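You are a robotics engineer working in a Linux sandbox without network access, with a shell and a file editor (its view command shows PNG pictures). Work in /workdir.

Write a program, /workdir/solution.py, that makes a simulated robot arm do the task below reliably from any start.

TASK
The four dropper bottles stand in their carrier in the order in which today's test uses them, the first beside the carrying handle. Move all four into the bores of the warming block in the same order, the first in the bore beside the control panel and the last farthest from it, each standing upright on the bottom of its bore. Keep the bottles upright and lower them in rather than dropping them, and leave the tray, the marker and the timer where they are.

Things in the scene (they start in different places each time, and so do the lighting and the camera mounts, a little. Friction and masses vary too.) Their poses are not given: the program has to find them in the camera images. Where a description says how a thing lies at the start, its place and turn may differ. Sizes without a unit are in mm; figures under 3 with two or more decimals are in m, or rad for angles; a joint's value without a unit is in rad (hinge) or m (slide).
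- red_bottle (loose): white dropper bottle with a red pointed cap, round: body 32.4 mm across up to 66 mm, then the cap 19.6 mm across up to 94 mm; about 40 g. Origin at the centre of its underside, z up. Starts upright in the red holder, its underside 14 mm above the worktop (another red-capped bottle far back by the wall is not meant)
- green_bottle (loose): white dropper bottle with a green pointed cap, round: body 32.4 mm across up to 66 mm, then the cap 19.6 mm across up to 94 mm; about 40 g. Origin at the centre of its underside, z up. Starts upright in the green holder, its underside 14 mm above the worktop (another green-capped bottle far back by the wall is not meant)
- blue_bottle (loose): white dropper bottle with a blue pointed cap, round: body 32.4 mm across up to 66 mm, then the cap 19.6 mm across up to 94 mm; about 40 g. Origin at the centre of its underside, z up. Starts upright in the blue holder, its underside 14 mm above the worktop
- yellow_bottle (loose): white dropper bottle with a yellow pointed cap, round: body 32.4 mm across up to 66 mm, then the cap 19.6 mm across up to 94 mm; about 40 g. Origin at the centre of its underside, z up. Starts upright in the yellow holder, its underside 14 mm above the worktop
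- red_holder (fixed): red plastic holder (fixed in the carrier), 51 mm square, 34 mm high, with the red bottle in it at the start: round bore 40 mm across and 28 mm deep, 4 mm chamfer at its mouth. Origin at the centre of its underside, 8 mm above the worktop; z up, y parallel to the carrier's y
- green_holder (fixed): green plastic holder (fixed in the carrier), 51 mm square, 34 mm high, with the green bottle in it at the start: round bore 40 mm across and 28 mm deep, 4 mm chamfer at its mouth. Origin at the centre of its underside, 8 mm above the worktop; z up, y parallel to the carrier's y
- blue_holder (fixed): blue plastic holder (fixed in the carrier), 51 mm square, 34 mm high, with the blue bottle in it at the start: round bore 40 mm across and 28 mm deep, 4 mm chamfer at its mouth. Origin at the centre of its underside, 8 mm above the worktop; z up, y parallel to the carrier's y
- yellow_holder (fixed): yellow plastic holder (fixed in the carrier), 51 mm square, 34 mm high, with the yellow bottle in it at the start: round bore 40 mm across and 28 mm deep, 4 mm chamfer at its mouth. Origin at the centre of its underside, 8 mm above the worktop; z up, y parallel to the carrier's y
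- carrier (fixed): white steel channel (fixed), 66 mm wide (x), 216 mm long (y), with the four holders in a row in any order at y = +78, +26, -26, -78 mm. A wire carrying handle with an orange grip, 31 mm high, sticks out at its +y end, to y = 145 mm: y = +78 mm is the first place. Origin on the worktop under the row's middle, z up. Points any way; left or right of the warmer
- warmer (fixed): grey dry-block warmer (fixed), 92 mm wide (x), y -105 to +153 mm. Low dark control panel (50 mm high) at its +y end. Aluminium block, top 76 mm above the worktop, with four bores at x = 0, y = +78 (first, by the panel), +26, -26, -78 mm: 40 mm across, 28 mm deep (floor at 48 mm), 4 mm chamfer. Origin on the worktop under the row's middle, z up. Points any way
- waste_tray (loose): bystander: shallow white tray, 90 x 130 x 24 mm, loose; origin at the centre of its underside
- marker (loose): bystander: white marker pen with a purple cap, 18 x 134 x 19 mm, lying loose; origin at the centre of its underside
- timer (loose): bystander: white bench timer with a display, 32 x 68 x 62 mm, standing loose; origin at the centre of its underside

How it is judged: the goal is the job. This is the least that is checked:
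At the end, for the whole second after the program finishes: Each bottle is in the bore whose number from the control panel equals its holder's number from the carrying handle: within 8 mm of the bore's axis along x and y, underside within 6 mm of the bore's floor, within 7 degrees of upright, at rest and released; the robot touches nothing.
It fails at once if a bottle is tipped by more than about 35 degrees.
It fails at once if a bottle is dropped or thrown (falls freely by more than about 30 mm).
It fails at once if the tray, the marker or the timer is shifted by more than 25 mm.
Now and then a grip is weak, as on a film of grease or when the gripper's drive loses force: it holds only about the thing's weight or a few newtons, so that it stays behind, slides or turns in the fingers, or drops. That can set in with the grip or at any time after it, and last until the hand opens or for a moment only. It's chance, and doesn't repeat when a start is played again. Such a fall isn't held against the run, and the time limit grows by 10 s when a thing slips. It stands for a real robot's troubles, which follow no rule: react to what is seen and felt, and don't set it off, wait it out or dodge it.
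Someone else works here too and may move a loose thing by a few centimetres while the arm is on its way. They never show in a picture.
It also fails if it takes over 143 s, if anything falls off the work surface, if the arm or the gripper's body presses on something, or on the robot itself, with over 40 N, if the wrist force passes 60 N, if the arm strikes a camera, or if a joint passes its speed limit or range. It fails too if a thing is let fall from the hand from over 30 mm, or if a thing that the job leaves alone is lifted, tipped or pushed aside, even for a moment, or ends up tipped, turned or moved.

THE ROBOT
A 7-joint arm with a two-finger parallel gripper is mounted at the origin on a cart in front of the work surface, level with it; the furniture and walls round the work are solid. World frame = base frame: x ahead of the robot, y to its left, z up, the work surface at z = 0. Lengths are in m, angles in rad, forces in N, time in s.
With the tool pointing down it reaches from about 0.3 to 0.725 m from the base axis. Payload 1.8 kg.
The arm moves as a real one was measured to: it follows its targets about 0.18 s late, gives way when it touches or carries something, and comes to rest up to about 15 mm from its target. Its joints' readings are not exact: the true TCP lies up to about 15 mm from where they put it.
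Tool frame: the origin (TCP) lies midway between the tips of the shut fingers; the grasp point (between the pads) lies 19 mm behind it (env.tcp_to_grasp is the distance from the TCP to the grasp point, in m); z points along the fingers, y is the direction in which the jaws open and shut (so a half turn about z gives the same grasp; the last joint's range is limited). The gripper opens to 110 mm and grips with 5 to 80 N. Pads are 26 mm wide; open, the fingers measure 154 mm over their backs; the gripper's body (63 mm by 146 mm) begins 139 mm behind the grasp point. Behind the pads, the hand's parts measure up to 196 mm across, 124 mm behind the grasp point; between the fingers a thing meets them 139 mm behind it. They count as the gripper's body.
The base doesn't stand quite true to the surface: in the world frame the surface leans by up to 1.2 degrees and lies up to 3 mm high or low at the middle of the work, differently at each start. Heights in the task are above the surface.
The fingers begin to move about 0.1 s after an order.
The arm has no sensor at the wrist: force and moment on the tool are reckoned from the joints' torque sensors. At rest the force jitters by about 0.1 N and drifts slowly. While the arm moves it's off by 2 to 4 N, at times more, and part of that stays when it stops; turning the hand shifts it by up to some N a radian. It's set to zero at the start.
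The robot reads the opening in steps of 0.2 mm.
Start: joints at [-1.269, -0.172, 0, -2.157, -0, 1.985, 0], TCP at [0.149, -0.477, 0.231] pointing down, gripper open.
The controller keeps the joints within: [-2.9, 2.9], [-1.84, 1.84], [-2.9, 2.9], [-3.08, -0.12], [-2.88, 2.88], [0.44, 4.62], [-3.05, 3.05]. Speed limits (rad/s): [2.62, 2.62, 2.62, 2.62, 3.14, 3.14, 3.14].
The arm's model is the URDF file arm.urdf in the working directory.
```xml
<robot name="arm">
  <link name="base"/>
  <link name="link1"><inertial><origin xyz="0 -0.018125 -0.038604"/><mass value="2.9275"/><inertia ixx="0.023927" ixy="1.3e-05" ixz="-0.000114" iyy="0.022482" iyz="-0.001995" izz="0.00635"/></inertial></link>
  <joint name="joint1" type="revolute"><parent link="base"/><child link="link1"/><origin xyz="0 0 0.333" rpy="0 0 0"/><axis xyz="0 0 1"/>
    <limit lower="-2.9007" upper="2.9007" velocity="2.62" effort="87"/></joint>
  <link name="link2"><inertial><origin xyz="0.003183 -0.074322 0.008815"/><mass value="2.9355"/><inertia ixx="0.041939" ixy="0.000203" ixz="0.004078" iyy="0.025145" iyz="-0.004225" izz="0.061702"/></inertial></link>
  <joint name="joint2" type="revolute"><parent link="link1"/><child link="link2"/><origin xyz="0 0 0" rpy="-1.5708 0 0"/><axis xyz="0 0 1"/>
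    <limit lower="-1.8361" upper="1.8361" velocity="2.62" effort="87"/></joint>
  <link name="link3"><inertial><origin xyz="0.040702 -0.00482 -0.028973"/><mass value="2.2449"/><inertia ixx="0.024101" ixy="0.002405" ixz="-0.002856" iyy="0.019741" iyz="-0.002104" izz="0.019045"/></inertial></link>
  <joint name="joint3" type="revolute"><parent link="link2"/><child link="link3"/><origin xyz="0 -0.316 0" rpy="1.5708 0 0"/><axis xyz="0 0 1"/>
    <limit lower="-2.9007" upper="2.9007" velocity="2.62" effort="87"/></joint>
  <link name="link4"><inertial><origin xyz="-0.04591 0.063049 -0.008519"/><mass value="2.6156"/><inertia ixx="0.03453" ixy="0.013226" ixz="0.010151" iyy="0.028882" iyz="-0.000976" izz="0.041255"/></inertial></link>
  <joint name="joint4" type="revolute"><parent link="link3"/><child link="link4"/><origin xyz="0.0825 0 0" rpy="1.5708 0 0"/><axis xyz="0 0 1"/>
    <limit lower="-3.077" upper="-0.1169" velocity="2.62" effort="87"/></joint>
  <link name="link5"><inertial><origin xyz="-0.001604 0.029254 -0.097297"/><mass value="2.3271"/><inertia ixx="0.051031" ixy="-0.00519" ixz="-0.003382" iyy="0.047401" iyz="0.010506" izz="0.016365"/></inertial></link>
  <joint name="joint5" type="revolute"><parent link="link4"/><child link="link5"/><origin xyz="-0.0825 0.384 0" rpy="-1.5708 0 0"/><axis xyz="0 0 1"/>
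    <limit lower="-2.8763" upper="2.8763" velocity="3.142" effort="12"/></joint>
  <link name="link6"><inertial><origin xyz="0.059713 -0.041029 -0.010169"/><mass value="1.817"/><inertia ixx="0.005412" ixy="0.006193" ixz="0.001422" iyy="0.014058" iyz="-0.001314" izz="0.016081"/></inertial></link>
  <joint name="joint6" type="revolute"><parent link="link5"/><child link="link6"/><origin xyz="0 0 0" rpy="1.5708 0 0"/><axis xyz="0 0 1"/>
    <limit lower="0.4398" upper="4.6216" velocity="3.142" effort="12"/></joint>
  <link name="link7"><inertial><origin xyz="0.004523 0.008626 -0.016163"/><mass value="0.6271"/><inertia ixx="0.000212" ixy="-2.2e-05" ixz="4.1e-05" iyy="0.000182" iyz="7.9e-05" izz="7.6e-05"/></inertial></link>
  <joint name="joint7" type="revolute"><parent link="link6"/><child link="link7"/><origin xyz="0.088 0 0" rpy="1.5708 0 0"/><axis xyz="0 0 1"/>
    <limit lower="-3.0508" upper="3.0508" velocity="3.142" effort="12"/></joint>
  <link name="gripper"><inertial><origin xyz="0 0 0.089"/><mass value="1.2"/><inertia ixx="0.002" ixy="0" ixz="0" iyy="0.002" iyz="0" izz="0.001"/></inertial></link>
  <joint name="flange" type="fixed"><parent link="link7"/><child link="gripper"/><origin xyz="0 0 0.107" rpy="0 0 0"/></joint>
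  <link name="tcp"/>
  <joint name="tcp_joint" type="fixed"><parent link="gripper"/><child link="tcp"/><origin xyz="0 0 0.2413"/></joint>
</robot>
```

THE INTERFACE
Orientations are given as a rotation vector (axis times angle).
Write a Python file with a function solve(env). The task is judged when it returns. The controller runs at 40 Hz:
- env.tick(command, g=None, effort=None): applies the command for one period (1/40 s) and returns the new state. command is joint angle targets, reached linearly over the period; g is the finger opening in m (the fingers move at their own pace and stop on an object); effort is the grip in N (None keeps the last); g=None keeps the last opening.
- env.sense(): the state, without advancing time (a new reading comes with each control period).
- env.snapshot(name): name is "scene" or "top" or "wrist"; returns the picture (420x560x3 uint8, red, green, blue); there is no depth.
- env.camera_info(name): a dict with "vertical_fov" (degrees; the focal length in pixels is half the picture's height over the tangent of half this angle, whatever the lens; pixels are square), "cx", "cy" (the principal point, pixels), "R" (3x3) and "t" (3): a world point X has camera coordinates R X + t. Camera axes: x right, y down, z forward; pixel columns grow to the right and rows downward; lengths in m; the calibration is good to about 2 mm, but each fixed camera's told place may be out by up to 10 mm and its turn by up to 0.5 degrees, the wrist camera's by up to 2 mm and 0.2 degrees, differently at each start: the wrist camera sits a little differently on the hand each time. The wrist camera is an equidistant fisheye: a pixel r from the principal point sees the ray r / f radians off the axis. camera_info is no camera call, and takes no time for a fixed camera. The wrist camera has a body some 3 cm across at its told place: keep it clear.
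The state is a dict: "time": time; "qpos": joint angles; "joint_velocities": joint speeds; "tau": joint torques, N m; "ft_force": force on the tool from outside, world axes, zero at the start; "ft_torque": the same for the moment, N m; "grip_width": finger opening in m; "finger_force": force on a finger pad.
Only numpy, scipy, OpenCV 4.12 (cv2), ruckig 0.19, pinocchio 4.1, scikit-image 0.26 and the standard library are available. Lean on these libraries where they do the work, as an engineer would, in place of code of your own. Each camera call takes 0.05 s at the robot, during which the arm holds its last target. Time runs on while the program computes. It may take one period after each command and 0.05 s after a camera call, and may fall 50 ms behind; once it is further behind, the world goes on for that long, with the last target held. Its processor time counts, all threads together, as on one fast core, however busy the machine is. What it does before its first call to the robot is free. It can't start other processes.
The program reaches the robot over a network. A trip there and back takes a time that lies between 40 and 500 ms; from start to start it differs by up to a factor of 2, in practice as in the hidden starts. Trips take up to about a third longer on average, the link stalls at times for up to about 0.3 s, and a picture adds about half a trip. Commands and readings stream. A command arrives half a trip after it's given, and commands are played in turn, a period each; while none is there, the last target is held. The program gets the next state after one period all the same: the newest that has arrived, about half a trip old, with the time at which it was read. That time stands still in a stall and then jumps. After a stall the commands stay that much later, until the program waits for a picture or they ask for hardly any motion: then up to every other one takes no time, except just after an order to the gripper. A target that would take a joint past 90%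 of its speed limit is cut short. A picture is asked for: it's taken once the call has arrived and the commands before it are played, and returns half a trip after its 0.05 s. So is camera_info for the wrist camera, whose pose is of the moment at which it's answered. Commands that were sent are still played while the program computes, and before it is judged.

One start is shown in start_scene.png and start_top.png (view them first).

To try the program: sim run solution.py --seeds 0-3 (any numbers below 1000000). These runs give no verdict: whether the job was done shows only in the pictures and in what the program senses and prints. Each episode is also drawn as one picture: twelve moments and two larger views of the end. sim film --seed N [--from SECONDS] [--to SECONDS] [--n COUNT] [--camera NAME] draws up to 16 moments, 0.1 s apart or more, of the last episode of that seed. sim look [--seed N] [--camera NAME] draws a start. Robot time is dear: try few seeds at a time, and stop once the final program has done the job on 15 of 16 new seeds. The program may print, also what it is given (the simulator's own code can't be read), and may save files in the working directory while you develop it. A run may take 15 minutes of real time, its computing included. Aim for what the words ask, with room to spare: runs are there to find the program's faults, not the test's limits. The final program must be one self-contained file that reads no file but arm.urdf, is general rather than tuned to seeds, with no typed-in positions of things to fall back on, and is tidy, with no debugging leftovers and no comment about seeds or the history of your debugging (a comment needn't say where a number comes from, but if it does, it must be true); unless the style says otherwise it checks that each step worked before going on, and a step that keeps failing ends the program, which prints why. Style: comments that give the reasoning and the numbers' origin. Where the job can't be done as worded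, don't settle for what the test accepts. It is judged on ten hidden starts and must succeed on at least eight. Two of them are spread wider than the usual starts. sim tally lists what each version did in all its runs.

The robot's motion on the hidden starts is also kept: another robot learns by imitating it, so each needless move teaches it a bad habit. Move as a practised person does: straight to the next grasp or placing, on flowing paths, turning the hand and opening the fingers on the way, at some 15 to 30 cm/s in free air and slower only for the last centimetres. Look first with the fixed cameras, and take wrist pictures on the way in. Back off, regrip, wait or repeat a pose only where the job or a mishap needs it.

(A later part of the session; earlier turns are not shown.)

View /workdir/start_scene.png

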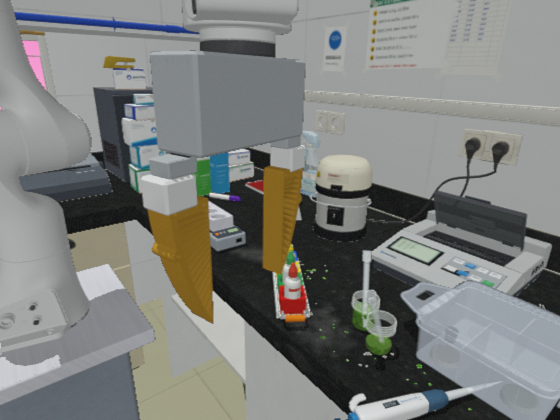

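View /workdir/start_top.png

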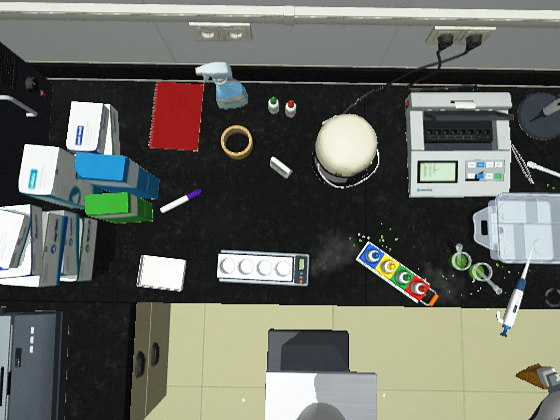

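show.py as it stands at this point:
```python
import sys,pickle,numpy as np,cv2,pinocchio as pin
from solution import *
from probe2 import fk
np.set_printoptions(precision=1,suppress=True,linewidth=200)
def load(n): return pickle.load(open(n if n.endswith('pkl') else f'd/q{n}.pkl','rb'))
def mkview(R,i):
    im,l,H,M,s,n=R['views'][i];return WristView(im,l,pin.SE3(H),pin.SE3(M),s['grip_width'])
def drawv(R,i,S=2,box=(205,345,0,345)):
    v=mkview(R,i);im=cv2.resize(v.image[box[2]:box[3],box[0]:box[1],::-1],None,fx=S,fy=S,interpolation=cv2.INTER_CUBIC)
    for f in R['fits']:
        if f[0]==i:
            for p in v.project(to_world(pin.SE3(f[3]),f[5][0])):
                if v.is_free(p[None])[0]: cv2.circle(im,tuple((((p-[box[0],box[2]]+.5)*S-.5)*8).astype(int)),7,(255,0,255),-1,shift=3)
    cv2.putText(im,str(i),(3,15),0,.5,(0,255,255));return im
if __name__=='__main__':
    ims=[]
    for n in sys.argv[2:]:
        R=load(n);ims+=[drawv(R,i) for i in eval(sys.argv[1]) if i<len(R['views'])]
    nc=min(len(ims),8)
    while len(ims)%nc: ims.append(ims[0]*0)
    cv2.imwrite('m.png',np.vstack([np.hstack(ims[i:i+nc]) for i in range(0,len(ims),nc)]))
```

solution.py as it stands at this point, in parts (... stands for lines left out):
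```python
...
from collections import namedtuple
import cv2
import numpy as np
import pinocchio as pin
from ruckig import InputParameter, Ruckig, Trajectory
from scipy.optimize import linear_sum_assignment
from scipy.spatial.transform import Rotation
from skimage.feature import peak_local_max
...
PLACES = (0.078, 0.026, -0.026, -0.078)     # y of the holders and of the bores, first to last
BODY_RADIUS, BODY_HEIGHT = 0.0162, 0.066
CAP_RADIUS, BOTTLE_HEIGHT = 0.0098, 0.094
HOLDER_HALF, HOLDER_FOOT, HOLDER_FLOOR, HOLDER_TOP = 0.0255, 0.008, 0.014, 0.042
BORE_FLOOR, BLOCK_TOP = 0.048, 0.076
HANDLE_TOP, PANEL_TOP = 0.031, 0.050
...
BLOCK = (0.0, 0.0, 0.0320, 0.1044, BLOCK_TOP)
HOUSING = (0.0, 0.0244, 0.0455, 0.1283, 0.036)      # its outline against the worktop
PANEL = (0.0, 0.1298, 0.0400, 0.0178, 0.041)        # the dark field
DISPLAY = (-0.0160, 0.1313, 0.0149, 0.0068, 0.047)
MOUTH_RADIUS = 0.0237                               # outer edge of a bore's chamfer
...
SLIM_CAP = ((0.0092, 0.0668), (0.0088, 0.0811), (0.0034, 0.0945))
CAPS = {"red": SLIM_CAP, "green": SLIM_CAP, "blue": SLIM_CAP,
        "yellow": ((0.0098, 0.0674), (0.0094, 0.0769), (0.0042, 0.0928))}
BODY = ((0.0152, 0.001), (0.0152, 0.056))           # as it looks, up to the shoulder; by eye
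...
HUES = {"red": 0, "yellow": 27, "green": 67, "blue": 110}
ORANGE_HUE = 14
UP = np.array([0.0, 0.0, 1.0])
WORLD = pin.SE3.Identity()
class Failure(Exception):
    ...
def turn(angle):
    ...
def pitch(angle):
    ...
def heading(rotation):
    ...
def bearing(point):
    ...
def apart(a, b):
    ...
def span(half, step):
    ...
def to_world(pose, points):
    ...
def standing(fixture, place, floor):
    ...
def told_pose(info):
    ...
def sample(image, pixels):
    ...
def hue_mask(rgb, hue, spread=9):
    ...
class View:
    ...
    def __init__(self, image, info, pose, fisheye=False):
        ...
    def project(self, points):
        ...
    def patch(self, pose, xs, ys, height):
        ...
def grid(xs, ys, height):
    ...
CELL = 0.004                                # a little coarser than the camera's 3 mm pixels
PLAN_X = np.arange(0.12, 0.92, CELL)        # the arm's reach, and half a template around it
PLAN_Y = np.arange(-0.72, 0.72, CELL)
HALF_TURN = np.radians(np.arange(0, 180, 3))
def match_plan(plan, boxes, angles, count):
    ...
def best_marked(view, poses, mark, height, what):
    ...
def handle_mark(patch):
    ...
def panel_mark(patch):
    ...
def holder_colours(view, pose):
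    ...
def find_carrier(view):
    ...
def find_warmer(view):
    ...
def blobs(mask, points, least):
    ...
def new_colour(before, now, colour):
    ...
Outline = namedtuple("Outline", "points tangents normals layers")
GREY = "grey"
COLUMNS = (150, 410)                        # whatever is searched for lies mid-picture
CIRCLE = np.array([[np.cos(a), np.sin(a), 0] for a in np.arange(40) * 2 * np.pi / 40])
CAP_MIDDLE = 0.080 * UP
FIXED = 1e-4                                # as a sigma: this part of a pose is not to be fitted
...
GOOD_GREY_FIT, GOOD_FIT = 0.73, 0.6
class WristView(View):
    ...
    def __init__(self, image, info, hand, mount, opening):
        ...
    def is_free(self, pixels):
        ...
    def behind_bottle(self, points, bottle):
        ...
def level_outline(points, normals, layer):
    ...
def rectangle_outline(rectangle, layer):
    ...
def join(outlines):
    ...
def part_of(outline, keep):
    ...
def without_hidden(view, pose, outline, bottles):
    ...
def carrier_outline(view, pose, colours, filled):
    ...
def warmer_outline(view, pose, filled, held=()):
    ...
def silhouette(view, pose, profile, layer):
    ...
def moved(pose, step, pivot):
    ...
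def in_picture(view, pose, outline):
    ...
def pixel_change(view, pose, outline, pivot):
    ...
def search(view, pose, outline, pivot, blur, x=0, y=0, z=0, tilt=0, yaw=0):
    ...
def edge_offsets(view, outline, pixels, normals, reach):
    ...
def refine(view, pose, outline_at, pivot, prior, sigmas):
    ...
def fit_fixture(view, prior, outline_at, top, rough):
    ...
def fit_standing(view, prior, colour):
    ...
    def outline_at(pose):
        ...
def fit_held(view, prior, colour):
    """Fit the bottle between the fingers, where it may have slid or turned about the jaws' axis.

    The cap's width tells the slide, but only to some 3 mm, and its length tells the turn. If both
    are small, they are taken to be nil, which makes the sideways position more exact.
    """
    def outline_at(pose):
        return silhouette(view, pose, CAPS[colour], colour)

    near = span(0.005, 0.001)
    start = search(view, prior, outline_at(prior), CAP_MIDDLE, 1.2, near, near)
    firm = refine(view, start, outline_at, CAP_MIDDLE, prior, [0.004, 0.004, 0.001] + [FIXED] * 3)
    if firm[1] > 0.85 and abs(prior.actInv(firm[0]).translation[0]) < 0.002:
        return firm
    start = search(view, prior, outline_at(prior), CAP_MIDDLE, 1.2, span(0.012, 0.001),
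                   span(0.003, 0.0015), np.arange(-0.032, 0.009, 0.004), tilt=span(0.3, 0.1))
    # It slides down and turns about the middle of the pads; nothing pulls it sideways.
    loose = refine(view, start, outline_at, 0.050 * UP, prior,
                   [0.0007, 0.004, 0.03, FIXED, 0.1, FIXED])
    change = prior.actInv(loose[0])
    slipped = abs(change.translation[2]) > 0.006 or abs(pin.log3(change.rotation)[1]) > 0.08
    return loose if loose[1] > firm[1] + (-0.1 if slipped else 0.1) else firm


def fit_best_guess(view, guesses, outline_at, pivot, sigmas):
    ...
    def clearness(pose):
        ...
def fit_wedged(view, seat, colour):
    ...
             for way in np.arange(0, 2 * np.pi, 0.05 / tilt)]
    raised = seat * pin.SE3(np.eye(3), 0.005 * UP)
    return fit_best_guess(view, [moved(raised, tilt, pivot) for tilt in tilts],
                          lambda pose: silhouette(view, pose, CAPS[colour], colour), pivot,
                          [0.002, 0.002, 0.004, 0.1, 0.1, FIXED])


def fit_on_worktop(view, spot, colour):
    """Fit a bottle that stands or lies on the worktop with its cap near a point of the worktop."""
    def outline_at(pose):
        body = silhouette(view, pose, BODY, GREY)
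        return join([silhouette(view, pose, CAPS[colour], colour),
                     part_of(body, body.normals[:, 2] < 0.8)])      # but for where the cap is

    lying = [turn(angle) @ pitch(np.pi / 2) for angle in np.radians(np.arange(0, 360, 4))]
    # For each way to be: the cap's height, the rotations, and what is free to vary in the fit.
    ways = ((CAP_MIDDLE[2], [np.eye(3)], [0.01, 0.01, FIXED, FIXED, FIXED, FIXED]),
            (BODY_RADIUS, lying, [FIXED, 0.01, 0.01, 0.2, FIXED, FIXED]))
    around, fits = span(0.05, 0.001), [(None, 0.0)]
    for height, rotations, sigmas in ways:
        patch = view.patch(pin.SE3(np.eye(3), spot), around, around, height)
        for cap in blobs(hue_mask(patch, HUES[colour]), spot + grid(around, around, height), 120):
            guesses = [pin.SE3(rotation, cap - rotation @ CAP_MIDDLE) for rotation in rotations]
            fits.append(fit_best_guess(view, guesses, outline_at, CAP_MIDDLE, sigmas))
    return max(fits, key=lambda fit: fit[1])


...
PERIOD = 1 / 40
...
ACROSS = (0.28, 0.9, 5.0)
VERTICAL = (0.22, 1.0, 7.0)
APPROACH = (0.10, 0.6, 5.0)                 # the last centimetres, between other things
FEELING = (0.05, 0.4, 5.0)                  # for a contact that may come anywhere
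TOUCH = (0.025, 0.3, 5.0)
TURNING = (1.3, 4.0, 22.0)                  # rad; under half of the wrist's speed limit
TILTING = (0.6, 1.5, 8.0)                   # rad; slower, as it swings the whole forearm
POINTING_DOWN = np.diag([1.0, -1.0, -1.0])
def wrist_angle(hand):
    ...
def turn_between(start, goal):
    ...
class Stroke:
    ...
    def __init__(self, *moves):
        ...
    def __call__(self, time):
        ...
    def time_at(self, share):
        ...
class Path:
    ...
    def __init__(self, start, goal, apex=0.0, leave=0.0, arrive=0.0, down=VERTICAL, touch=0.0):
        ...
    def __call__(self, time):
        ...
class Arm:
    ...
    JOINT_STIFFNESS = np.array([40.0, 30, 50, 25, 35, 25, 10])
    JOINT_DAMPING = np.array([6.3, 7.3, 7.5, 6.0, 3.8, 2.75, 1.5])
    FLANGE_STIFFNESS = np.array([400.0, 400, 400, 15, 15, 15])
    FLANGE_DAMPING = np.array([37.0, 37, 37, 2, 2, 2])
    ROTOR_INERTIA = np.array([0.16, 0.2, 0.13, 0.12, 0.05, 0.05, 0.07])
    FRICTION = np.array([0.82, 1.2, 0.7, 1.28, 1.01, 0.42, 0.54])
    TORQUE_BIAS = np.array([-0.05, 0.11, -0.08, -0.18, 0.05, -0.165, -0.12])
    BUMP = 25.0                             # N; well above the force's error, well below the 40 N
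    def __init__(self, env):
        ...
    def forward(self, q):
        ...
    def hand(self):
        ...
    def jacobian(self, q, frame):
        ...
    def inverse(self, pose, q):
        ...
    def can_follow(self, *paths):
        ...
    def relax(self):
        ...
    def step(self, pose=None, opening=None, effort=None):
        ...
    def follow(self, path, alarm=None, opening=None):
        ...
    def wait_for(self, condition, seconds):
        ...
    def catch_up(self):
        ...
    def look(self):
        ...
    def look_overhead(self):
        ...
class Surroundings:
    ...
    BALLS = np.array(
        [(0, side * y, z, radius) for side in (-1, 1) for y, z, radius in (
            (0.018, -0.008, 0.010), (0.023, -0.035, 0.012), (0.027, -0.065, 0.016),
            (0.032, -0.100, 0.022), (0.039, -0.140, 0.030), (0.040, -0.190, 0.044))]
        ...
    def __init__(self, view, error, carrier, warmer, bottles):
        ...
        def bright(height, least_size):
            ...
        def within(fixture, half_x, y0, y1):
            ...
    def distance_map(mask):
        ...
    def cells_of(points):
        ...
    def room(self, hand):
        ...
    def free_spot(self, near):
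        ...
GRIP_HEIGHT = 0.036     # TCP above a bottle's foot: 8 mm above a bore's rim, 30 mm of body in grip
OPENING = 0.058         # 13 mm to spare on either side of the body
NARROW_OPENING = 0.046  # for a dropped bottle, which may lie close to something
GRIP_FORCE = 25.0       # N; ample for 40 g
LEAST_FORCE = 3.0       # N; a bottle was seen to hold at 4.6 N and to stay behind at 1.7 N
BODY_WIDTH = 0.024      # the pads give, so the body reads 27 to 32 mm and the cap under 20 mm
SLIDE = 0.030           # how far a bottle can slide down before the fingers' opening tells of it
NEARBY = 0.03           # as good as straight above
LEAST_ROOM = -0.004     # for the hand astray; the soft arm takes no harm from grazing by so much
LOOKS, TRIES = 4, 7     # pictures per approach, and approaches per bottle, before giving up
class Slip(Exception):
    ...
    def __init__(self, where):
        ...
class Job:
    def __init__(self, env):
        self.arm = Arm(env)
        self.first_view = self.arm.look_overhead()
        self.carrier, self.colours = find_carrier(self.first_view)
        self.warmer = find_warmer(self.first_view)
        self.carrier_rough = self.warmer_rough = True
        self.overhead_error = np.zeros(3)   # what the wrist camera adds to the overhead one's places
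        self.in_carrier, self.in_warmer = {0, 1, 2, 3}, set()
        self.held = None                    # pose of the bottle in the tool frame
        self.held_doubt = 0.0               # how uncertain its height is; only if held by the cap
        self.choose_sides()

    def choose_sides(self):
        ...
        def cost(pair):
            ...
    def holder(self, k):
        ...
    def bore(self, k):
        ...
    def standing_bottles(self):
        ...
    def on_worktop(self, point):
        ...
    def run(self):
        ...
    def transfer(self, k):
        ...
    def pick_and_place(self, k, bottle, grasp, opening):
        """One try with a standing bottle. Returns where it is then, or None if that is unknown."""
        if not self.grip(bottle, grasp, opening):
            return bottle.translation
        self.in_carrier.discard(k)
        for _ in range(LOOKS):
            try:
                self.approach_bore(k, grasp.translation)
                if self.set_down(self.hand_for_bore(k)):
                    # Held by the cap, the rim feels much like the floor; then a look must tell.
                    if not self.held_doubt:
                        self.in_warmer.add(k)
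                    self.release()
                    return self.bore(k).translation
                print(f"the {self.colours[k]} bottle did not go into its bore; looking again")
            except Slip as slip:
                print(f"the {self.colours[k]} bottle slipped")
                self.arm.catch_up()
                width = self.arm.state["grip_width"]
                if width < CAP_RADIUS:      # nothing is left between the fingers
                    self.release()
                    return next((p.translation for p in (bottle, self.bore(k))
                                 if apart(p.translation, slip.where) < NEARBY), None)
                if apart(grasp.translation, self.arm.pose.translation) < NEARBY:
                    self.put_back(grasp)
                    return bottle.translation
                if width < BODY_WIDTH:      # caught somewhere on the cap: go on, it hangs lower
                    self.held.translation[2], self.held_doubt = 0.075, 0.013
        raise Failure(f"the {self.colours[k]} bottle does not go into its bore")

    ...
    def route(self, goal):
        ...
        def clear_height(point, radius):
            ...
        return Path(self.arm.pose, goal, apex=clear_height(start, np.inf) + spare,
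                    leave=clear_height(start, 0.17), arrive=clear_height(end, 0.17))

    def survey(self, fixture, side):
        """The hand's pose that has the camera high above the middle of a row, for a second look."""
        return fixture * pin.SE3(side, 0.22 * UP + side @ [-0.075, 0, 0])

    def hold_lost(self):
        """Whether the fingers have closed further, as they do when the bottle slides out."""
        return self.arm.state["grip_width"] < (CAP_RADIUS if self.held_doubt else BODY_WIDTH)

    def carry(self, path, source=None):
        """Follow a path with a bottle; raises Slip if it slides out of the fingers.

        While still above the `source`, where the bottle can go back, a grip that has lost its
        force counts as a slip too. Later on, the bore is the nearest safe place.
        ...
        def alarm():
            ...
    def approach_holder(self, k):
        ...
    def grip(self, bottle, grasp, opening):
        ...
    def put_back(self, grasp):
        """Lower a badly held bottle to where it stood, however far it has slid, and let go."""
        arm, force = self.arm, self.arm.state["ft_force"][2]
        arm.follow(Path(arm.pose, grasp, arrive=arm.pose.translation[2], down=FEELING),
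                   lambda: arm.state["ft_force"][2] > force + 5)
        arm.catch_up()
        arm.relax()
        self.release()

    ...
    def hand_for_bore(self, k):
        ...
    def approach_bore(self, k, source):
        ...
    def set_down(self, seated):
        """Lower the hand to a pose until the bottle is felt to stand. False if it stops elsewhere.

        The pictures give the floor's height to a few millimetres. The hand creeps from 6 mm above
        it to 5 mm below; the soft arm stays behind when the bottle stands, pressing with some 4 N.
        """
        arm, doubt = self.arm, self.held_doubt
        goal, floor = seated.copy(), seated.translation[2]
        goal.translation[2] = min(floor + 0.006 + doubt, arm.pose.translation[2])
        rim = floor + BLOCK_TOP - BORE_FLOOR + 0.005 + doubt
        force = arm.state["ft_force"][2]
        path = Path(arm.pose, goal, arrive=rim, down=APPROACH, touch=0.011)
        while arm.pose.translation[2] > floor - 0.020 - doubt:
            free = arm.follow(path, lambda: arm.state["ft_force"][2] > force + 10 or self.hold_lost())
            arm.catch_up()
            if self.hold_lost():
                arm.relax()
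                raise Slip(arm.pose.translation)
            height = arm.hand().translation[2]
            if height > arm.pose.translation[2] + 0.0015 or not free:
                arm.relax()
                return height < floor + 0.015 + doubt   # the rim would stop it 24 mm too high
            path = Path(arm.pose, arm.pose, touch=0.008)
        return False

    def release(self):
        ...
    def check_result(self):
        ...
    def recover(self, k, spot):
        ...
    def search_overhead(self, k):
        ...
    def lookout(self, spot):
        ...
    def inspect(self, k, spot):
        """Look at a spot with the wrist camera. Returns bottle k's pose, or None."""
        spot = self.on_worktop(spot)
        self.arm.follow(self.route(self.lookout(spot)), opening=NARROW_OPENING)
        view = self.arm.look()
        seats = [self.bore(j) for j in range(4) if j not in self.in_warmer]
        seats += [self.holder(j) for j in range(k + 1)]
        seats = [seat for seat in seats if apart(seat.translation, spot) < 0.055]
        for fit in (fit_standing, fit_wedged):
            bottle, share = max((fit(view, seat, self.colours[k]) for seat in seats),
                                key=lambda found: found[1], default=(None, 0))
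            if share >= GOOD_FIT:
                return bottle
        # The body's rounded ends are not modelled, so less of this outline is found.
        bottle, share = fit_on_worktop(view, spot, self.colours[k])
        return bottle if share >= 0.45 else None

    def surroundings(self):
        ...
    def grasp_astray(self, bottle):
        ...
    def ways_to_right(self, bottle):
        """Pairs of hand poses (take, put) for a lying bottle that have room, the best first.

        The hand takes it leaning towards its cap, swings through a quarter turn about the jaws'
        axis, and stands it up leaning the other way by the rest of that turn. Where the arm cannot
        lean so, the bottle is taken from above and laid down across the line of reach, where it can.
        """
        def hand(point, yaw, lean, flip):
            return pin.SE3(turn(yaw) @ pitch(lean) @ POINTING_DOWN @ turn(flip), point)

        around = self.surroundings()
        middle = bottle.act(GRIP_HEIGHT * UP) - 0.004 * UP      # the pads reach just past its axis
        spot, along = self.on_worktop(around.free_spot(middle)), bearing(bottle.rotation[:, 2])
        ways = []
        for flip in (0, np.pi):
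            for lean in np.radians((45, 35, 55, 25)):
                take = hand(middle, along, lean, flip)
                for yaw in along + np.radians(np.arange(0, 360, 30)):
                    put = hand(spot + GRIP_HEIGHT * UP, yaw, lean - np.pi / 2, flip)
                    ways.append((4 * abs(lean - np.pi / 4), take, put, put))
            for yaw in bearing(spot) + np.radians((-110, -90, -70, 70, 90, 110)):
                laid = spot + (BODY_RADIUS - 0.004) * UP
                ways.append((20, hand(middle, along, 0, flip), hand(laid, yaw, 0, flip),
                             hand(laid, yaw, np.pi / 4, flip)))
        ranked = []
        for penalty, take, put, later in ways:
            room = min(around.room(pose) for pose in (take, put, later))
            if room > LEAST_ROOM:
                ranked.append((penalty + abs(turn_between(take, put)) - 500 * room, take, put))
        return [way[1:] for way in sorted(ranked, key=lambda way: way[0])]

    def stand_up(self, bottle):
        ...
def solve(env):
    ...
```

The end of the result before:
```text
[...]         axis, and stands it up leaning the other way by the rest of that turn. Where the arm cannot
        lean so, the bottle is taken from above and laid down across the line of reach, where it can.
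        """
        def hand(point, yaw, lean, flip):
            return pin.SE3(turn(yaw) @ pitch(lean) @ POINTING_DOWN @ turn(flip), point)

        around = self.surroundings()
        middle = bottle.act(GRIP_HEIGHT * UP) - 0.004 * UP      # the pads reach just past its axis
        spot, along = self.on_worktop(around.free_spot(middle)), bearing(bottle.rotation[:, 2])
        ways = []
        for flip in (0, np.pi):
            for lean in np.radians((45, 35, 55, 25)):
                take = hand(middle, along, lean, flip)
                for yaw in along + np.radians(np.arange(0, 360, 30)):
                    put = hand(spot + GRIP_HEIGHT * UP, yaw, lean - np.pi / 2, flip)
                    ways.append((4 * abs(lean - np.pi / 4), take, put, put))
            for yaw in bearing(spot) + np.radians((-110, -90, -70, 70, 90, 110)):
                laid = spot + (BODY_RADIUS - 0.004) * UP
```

```bash
cd /workdir && sed -n 1250,1300p solution.py; cat f_weak.py; cat rec.py; sim tally
```

```text
                laid = spot + (BODY_RADIUS - 0.004) * UP
                ways.append((20, hand(middle, along, 0, flip), hand(laid, yaw, 0, flip),
                             hand(laid, yaw, np.pi / 4, flip)))
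        ranked = []
        for penalty, take, put, later in ways:
            room = min(around.room(pose) for pose in (take, put, later))
            if room > LEAST_ROOM:
                ranked.append((penalty + abs(turn_between(take, put)) - 500 * room, take, put))
        return [way[1:] for way in sorted(ranked, key=lambda way: way[0])]

    def stand_up(self, bottle):
        """Stand a lying bottle up, or lay it ready for that. Returns where it is then, or None."""
        print("righting a fallen bottle")
        arm = self.arm
        # The swing is made high enough for the bottle's foot to pass over the other bottles.
        high = self.bore(0).translation[2] + BOTTLE_HEIGHT + GRIP_HEIGHT + 0.01
        for take, put in self.ways_to_right(bottle):
            ready, raised = (pin.SE3(p.rotation, np.r_[p.translation[:2], high])
                             for p in (take, put))
            there, swing = self.route(ready), Path(take, raised, leave=high - 0.03)
            away = Path(put, self.lookout(put.translation), leave=high - 0.03)
            if arm.can_follow(there, Path(ready, take), swing, Path(raised, put), away):
                break
        else:
            raise Failure("the fallen bottle lies where the hand cannot right it")
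        arm.follow(there)
        if not self.grip(bottle, take, NARROW_OPENING):
            return bottle.act(CAP_MIDDLE)
        try:
            self.carry(swing)
            if not self.set_down(put):
                raise Failure("the fallen bottle cannot be set down")
            spot = (put * self.held).act(CAP_MIDDLE)
        except Slip:
            spot = None
        self.release()
        return spot


def solve(env):
    try:
        Job(env).run()
    except Failure as failure:
        print("Stopped:", failure)

def FAULT(S, g, effort):
    # grip 1: slide during the lift; grip 3: slide on the way; both by several short releases
    j = S.get('job'); n = S['n']
    if j and j.held is not None and n in (1, 3):
        S['t'] += 1
        t = S['t'] - {1: 8, 3: 40}[n]
        if 0 <= t < 22 and t % 7 == 0 and S['arm'].state['grip_width'] > 0.026: return 0.0335, 5
        if 0 <= t < 26 and t % 7 == 3: return 0.0, 25
    return g, effort


_solve = solve
FAULT = None
def solve(env):
    import pickle, time
    R = {'log': [], 'pics': [], 'views': [], 'fits': []}; mm = lambda x: (np.array(x) * 1000).round(1).tolist(); S = {'n': 0, 'g': None}
    class E:
        def __getattr__(s, n): return getattr(env, n)
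        def tick(s, q, g=None, effort=None):
            if FAULT: g, effort = FAULT(S, g, effort)
            return env.tick(q, g, effort)
        def snapshot(s, n):
            im = env.snapshot(n)
            if n != 'wrist': R['pics'].append((n, im, env.camera_info(n), len(R['log'])))
            return im
    st, lk, sd, gr = Arm.step, Arm.look, Job.set_down, Job.grip
    def step(s, *a, **k):
        S['arm'] = s; st(s, *a, **k); R['log'].append((s.planned[1], s.state))
    def look(s):
        v = lk(s); R['views'].append((v.image, s.lens, v.hand.homogeneous, s.mount.homogeneous, s.state, len(R['log']))); S['line'] = ''; return v
    def set_down(s, seat):
        r = sd(s, seat); print('   t %.1f seat' % s.arm.state['time'], r, mm(s.arm.hand().translation - seat.translation)); return r
    def grip(s, *a):
        S['job'] = s; r = gr(s, *a); S['n'] += 1; S['t'] = 0; return r
    Arm.step, Arm.look, Job.set_down, Job.grip = step, look, set_down, grip
    g = globals(); old = {n: g[n] for n in ('refine', 'fit_fixture', 'fit_standing', 'fit_held', 'fit_on_worktop', 'fit_wedged')}
    def rf(view, pose, outline_at, *a):
        r = old['refine'](view, pose, outline_at, *a); S.setdefault('o', {})[id(r[0])] = (r[0], outline_at); return r
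    g['refine'] = rf
    def wrap(n):
        def f(view, prior, *a):
            r = old[n](view, prior, *a)
            if r[0] is None: print('  ', n, None); return r
            P = prior if n != 'fit_on_worktop' else pin.SE3(np.eye(3), prior)
            R['fits'].append((len(R['views']) - 1, n, P.homogeneous, r[0].homogeneous, r[1], tuple(S['o'][id(r[0])][1](r[0])), a[0] if n != 'fit_fixture' else None))
            d = P.actInv(r[0]); print('   v%d %s %.2f' % (len(R['views']) - 1, n[4:], r[1]), mm(d.translation), (pin.log3(d.rotation) * 57.3).round(0).tolist() if n != 'fit_standing' else '', end=' |' if n != 'fit_standing' else '\n'); return r
        return f
    for n in list(old)[1:]: g[n] = wrap(n)
    try: _solve(E())
    finally:
        Arm.step, Arm.look, Job.set_down, Job.grip = st, lk, sd, gr; g.update(old)
        n = 'd/q%d.pkl' % (time.time_ns() // 1000000 % 10**9); print(n); pickle.dump(R, open(n, 'wb'))
versions 1-4: 10 runs
version 5, dev.py: 8 runs, on seeds 3-10; peak wrist force 12 N, highest fall 0 mm, largest shift of a thing to be left alone 0 mm
version 6, dev.py: 6 runs, on seeds 11-16; peak wrist force 8 N, highest fall 0 mm, largest shift of a thing to be left alone 0 mm
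version 7, dev.py: 3 runs, on seeds 17-19; peak wrist force 5 N, highest fall 140 mm, largest shift of a thing to be left alone 0 mm
version 8, dev.py: 4 runs, on seeds 17-18,20-21; peak wrist force 6 N, highest fall 146 mm, largest shift of a thing to be left alone 0 mm
version 9, dev.py: 3 runs, on seeds 17-18,20; peak wrist force 6 N, highest fall 136 mm, largest shift of a thing to be left alone 0 mm
version 10, dev2.py: 1 runs, on seeds 22; peak wrist force 6 N, highest fall 0 mm, largest shift of a thing to be left alone 0 mm
version 11, dev2.py: 2 runs, on seeds 22-23; peak wrist force 7 N, highest fall 108 mm, largest shift of a thing to be left alone 0 mm
version 12, dev.py: 1 runs, on seeds 20; peak wrist force 9 N, highest fall 122 mm, largest shift of a thing to be left alone 0 mm
version 13, dev2.py: 1 runs, on seeds 24; peak wrist force 2 N, highest fall 37 mm, largest shift of a thing to be left alone 0 mm
version 14, dev2.py: 1 runs, on seeds 24; peak wrist force 7 N, highest fall 30 mm, largest shift of a thing to be left alone 0 mm
version 15, dev3.py: 1 runs, on seeds 25; peak wrist force 4 N, highest fall 44 mm, largest shift of a thing to be left alone 0 mm
version 16, dev3.py: 1 runs, on seeds 25; peak wrist force 8 N, highest fall 44 mm, largest shift of a thing to be left alone 0 mm
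The program as it stands hasn't run.
```

```bash
cd /workdir && cat > e.py <<'EOF'
s = open('solution.py').read()
def rep(a, b):
    global s
    assert s.count(a) == 1, (s.count(a), a)
    s = s.replace(a, b)
rep('''    # It slides down and turns about the middle of the pads; nothing pulls it sideways.
    loose = refine(view, start, outline_at, 0.050 * UP, prior,
                   [0.0007, 0.004, 0.03, FIXED, 0.1, FIXED])
''', '''    loose = refine(view, start, outline_at, CAP_MIDDLE, prior,
                   [0.01, 0.004, 0.03, FIXED, 0.2, FIXED])
''')
rep('''def fit_on_worktop(view, spot, colour):
    """Fit a bottle that stands or lies on the worktop with its cap near a point of the worktop."""
''', '''def fit_on_worktop(view, spot, colour, holder):
    """Fit a bottle that stands or lies on the worktop with its cap near a point of the worktop.

    Its empty holder, at the point `holder`, has the same colour and must not be taken for the cap.
    """
''')
rep('''            guesses = [pin.SE3(rotation, cap - rotation @ CAP_MIDDLE) for rotation in rotations]
            fits.append(fit_best_guess(view, guesses, outline_at, CAP_MIDDLE, sigmas))
''', '''            if apart(cap, holder) > HOLDER_HALF + CAP_RADIUS:
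                guesses = [pin.SE3(rotation, cap - rotation @ CAP_MIDDLE) for rotation in rotations]
                fits.append(fit_best_guess(view, guesses, outline_at, CAP_MIDDLE, sigmas))
''')
rep('''fit_on_worktop(view, spot, self.colours[k])''', '''fit_on_worktop(view, spot, self.colours[k], self.holder(k).translation)''')
rep('''        """Lower a badly held bottle to where it stood, however far it has slid, and let go."""
        arm, force = self.arm, self.arm.state["ft_force"][2]
        arm.follow(Path(arm.pose, grasp, arrive=arm.pose.translation[2], down=FEELING),
                   lambda: arm.state["ft_force"][2] > force + 5)
''', '''        """Lower a badly held bottle to where it stood, however far it has slid, and let go.

        If it slides out meanwhile, the hand stops: the shut fingers would push it over.
        """
        arm, force = self.arm, self.arm.state["ft_force"][2]
        arm.follow(Path(arm.pose, grasp, arrive=arm.pose.translation[2], down=FEELING),
                   lambda: arm.state["ft_force"][2] > force + 5 or self.hand_empty())
''')
rep('''    def hold_lost(self):
        """Whether the fingers have closed further, as they do when the bottle slides out."""
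        return self.arm.state["grip_width"] < (CAP_RADIUS if self.held_doubt else BODY_WIDTH)
''', '''    def hand_empty(self):
        """Whether the fingers have closed to less than half of a cap's width."""
        return self.arm.state["grip_width"] < CAP_RADIUS

    def hold_lost(self):
        """Whether the fingers have closed further, as they do when the bottle slides out."""
        return self.hand_empty() if self.held_doubt else self.arm.state["grip_width"] < BODY_WIDTH
''')
rep('''                width = self.arm.state["grip_width"]
                if width < CAP_RADIUS:      # nothing is left between the fingers
''', '''                if self.hand_empty():
''')
rep('''                if width < BODY_WIDTH:      # caught somewhere on the cap: go on, it hangs lower
''', '''                if self.hold_lost():        # caught somewhere on the cap: go on, it hangs lower
''')
rep('''            free = arm.follow(path, lambda: arm.state["ft_force"][2] > force + 10 or self.hold_lost())
''', '''            free = arm.follow(path,
                              lambda: arm.state["ft_force"][2] > force + 10 or self.hold_lost())
''')
open('solution.py', 'w').write(s)
EOF
python e.py; awk 'length>100{print FILENAME": "FNR": "length}' solution.py; python -m pyflakes solution.py 2>&1 | head; python - <<'EOF'
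import re
s=open('/workdir/solution.py').read()
for n in set(re.findall(r'\b[A-Z][A-Z_]{2,}\b',s))|set(re.findall(r'def (\w+)',s)):
    if len(re.findall(r'\b'+n+r'\b',s))==1: print(n)
EOF
```

```text
solution.py: 894: 101
solution.py: 1244: 101
TM_CCOEFF_NORMED
LOCAL_WORLD_ALIGNED
MORPH_ELLIPSE
MORPH_OPEN
INTER_LINEAR
```

```bash
cd /workdir && cat > e.py <<'EOF'
s = open('solution.py').read()
def rep(a, b):
    global s
    assert s.count(a) == 1, (s.count(a), a)
    s = s.replace(a, b)
rep("# what the wrist camera adds to the overhead one's places", "# what the wrist camera adds to overhead places")
rep('''lean so, the bottle is taken from above and laid down across the line of reach, where it can.''','''lean so, the bottle is taken from above and first laid down across the line of reach.''')
open('solution.py', 'w').write(s)
EOF
python e.py; awk 'length>100{print FILENAME": "FNR": "length}' solution.py; cat solution.py rec.py f_weak.py > dev.py; sim run dev.py --seeds 25
```

```text
seed 25: ran (16.69 s, 0.65 s of it while the program computed)
  peaks (forces smoothed over 0.04 s; joint_speed as a share of its limit): {'wrist_N': 2.42, 'joint_speed': 0.41}
  printed:
       v0 fixture 0.96 [13.0, 3.8, 9.6] [-0.0, -0.0, -3.0] |   v0 standing 0.96 [-0.1, 0.5, -0.1] 
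    the blue bottle slipped
       v1 fixture 0.79 [0.2, 0.5, 1.5] [-0.0, 0.0, -0.0] |   v1 standing 0.12 [4.1, -4.5, 0.1] 
       v2 standing 0.00 [-0.9, -0.2, 0.0] 
       v2 wedged 0.40 [-3.6, 8.4, 8.8] [36.0, 13.0, -1.0] |   v2 on_worktop 0.43 [10.2, 89.7, 16.2] [99.0, 44.0, -99.0] |   v3 standing 0.00 [0.1, 0.1, -0.0] 
       v3 wedged 0.33 [-1.3, -8.8, 7.3] [-32.0, 5.0, 0.0] |   v3 on_worktop 0.44 [73.0, -11.7, 16.2] [-117.0, 20.0, 117.0] |   v4 standing 0.00 [-1.0, -0.2, -0.0] 
       v4 wedged 0.38 [-0.0, -9.1, 6.9] [-32.0, 1.0, -0.0] |   v4 on_worktop 0.47 [70.2, -13.5, 16.2] [-115.0, 23.0, 115.0] |righting a fallen bottle
    Stopped: the fallen bottle lies where the hand cannot right it
    d/q223493489.pkl
seed 25 drawn, picture: /workdir/pics/film_43_25.png
1 run
```

View /workdir/pics/film_43_25.png

```bash
cd /workdir && python show.py "[1,2,3,4]" 223493489; cat tr.py; python tr.py 223493489 0 20 150 3
```

View /workdir/m.png

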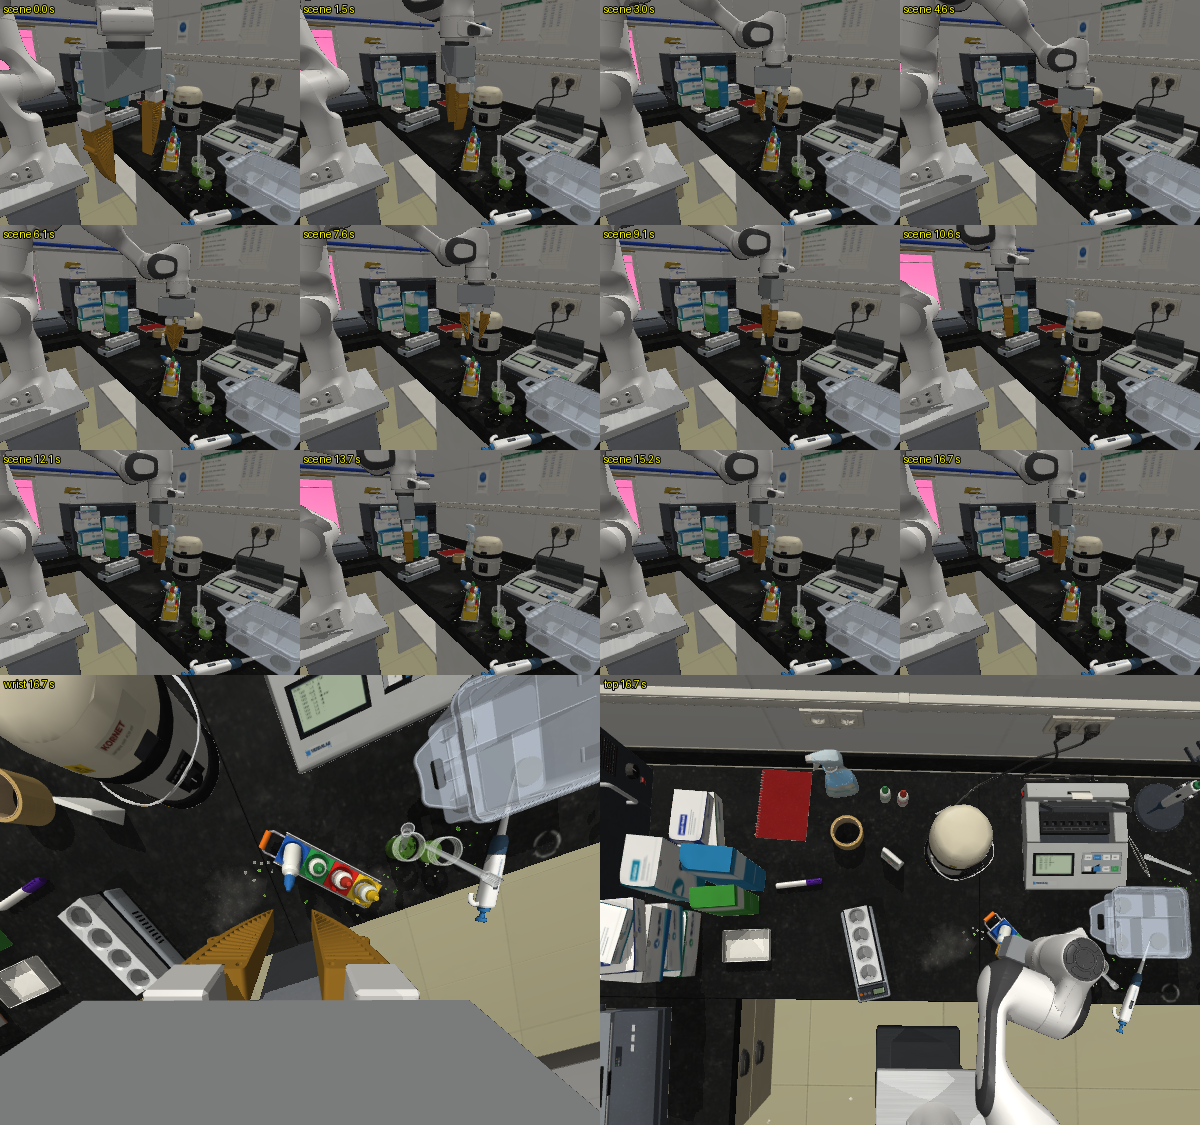

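```text
from show import *
R=load(sys.argv[1]);n=R['views'][int(sys.argv[2])][5]
for q,s in R['log'][n+int(sys.argv[3]):n+int(sys.argv[4]):int(sys.argv[5])]: print('%.2f'%s['time'],fk(q)[0]*1e3,fk(s['qpos'])[0]*1e3,s['ft_force'],round(s['grip_width']*1e3,1),round(s['finger_force'],1))
3.29 [ 542.  -201.3  112.3] [ 540.6 -198.6  128.3] [-0.9 -0.9  2.1] 58.0 0.0
3.37 [ 542.  -201.3  104.8] [ 542.2 -200.   120.9] [-0.5  0.9  3. ] 58.0 0.0
3.44 [ 542.  -201.3   97.3] [ 542.3 -200.6  113.5] [-1.2  1.8  1.7] 58.0 0.0
3.52 [ 542.  -201.3   89.8] [ 542.1 -200.8  106.1] [-1.2  1.3  1.2] 58.0 0.0
3.58 [ 542.  -201.3   82.3] [ 542.  -200.8   99.5] [-1.8  3.   2.1] 58.0 0.0
3.66 [ 542.  -201.3   74.8] [ 541.9 -200.8   92. ] [-1.   0.3  1.9] 58.0 0.0
3.74 [ 542.  -201.3   67.5] [ 541.8 -200.7   83.7] [-2.9  0.8  2.7] 58.0 0.0
3.82 [ 542.  -201.3   61.9] [ 541.8 -200.7   76.2] [-3.   0.5  2.7] 58.0 0.0
3.89 [ 542.  -201.3   59.5] [ 541.8 -200.7   68.8] [-2.3  2.   1.9] 58.0 0.0
3.97 [ 542.  -201.3   59.1] [ 541.8 -200.8   62.9] [-3.   1.2  0.9] 58.0 0.0
4.04 [ 542.  -201.3   59.1] [ 541.8 -200.8   60. ] [-0.5  1.2  0.9] 58.0 0.0
4.12 [ 542.  -201.3   59.1] [ 541.7 -200.7   59.5] [-0.4  1.7  1.9] 58.0 0.0
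4.18 [ 542.  -201.3   59.1] [ 541.7 -200.7   59.5] [-0.3  1.3  2. ] 57.3 0.0
4.27 [ 542.  -201.3   59.1] [ 541.7 -200.7   59.5] [-0.4  0.9  1.8] 35.1 0.8
4.33 [ 542.  -201.3   59.2] [ 541.7 -200.8   59.5] [-0.9  1.4  3.5] 29.9 25.0
4.42 [ 542.  -201.3   60.3] [ 541.7 -200.8   59.5] [-0.8  1.3  3.5] 29.9 25.0
4.49 [ 542.  -201.3   65.4] [ 541.7 -200.8   59.5] [-0.9  1.4  3.6] 29.9 25.0
4.56 [ 542.  -201.3   75.9] [ 541.8 -200.8   59.8] [-0.4  1.4  0.5] 29.9 25.0
4.64 [ 542.  -201.3   90.8] [ 541.6 -200.7   63.7] [-1.4  0.6 -0.9] 31.2 5.0
4.72 [ 542.  -201.3  107.2] [ 541.4 -200.7   73.5] [-2.8  0.1 -0.6] 32.0 0.9
4.79 [ 542.  -201.3  122.1] [ 541.4 -200.7   88.2] [-1.8  2.2  1.9] 31.0 5.0
4.86 [ 542.  -201.3  132. ] [ 541.2 -200.7  103.1] [-0.5  1.6  0.6] 30.3 9.2
4.93 [ 541.9 -201.3  136.9] [ 541.  -200.7  119.1] [-0.4  0.4  1. ] 32.3 0.0
4.99 [ 541.9 -201.3  137.5] [ 540.9 -200.7  128.5] [-1.7  0.   3.5] 30.7 5.0
5.20 [ 541.9 -201.3  137.5] [ 540.9 -200.7  138.2] [-2.5 -0.1  1.1] 30.3 5.0
5.28 [ 542.  -201.3  137.5] [ 541.  -200.7  138.3] [-2.2  0.2  1.2] 32.9 0.0
5.35 [ 542.  -201.3  136.5] [ 541.1 -200.8  138.4] [-1.9  0.   1.1] 33.4 0.0
5.42 [ 542.  -201.3  133.5] [ 541.1 -200.8  138.4] [-2.2  0.3  1.1] 21.8 0.0
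5.50 [ 542.  -201.3  129.8] [ 541.1 -200.8  138.3] [-2.4  0.5  1.5] 4.8 0.0
5.58 [ 542.  -201.3  126.8] [ 541.4 -200.9  136.2] [-1.5 -0.4  1.7] 1.1 0.0
5.64 [ 542.  -201.3  124.9] [ 541.5 -200.9  132.7] [-1.9 -0.3  2.2] 0.4 0.0
5.72 [ 542.  -201.3  124.1] [ 541.6 -200.9  128.8] [-1.6 -0.4  4. ] 0.4 0.0
5.80 [ 542.  -201.3  124.1] [ 541.5 -200.9  125.8] [-1.1  1.2  3.3] 0.4 0.0
5.97 [ 541.5 -200.9  124.2] [ 541.5 -200.9  124.1] [-1.3  2.4  2.7] 0.4 0.0
6.05 [ 541.5 -200.9  124.2] [ 541.5 -200.9  124.1] [-1.6  2.5  2.7] 0.4 0.0
6.12 [ 541.5 -200.9  124.2] [ 541.5 -200.9  124.1] [-1.6  2.6  2.7] 0.4 0.0
6.21 [ 541.5 -200.9  124.2] [ 541.5 -200.9  124.1] [-1.5  2.5  2.8] 20.3 0.0
6.28 [ 541.5 -200.9  124.2] [ 541.5 -200.9  124.1] [-1.4  2.5  2.8] 44.9 0.0
6.36 [ 541.5 -200.9  124.3] [ 541.5 -200.9  124.1] [-1.4  2.4  3. ] 55.8 0.0
6.43 [ 541.8 -201.4  126.4] [ 541.5 -200.9  124.1] [-1.5  2.3  2.9] 57.6 0.0
6.50 [ 541.8 -201.5  131.3] [ 541.5 -200.9  124.1] [-1.7  2.3  2.6] 58.0 0.0
6.58 [ 541.8 -201.5  136.4] [ 542.  -201.1  125.9] [-0.6  0.5  0.2] 58.0 0.0
6.66 [ 541.8 -201.5  139. ] [ 542.  -201.1  130.8] [-1.3  1.1  0.4] 58.0 0.0
6.72 [ 541.8 -201.5  139.2] [ 541.9 -201.   135.1] [-2.1  0.3  1.8] 58.0 0.0
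```

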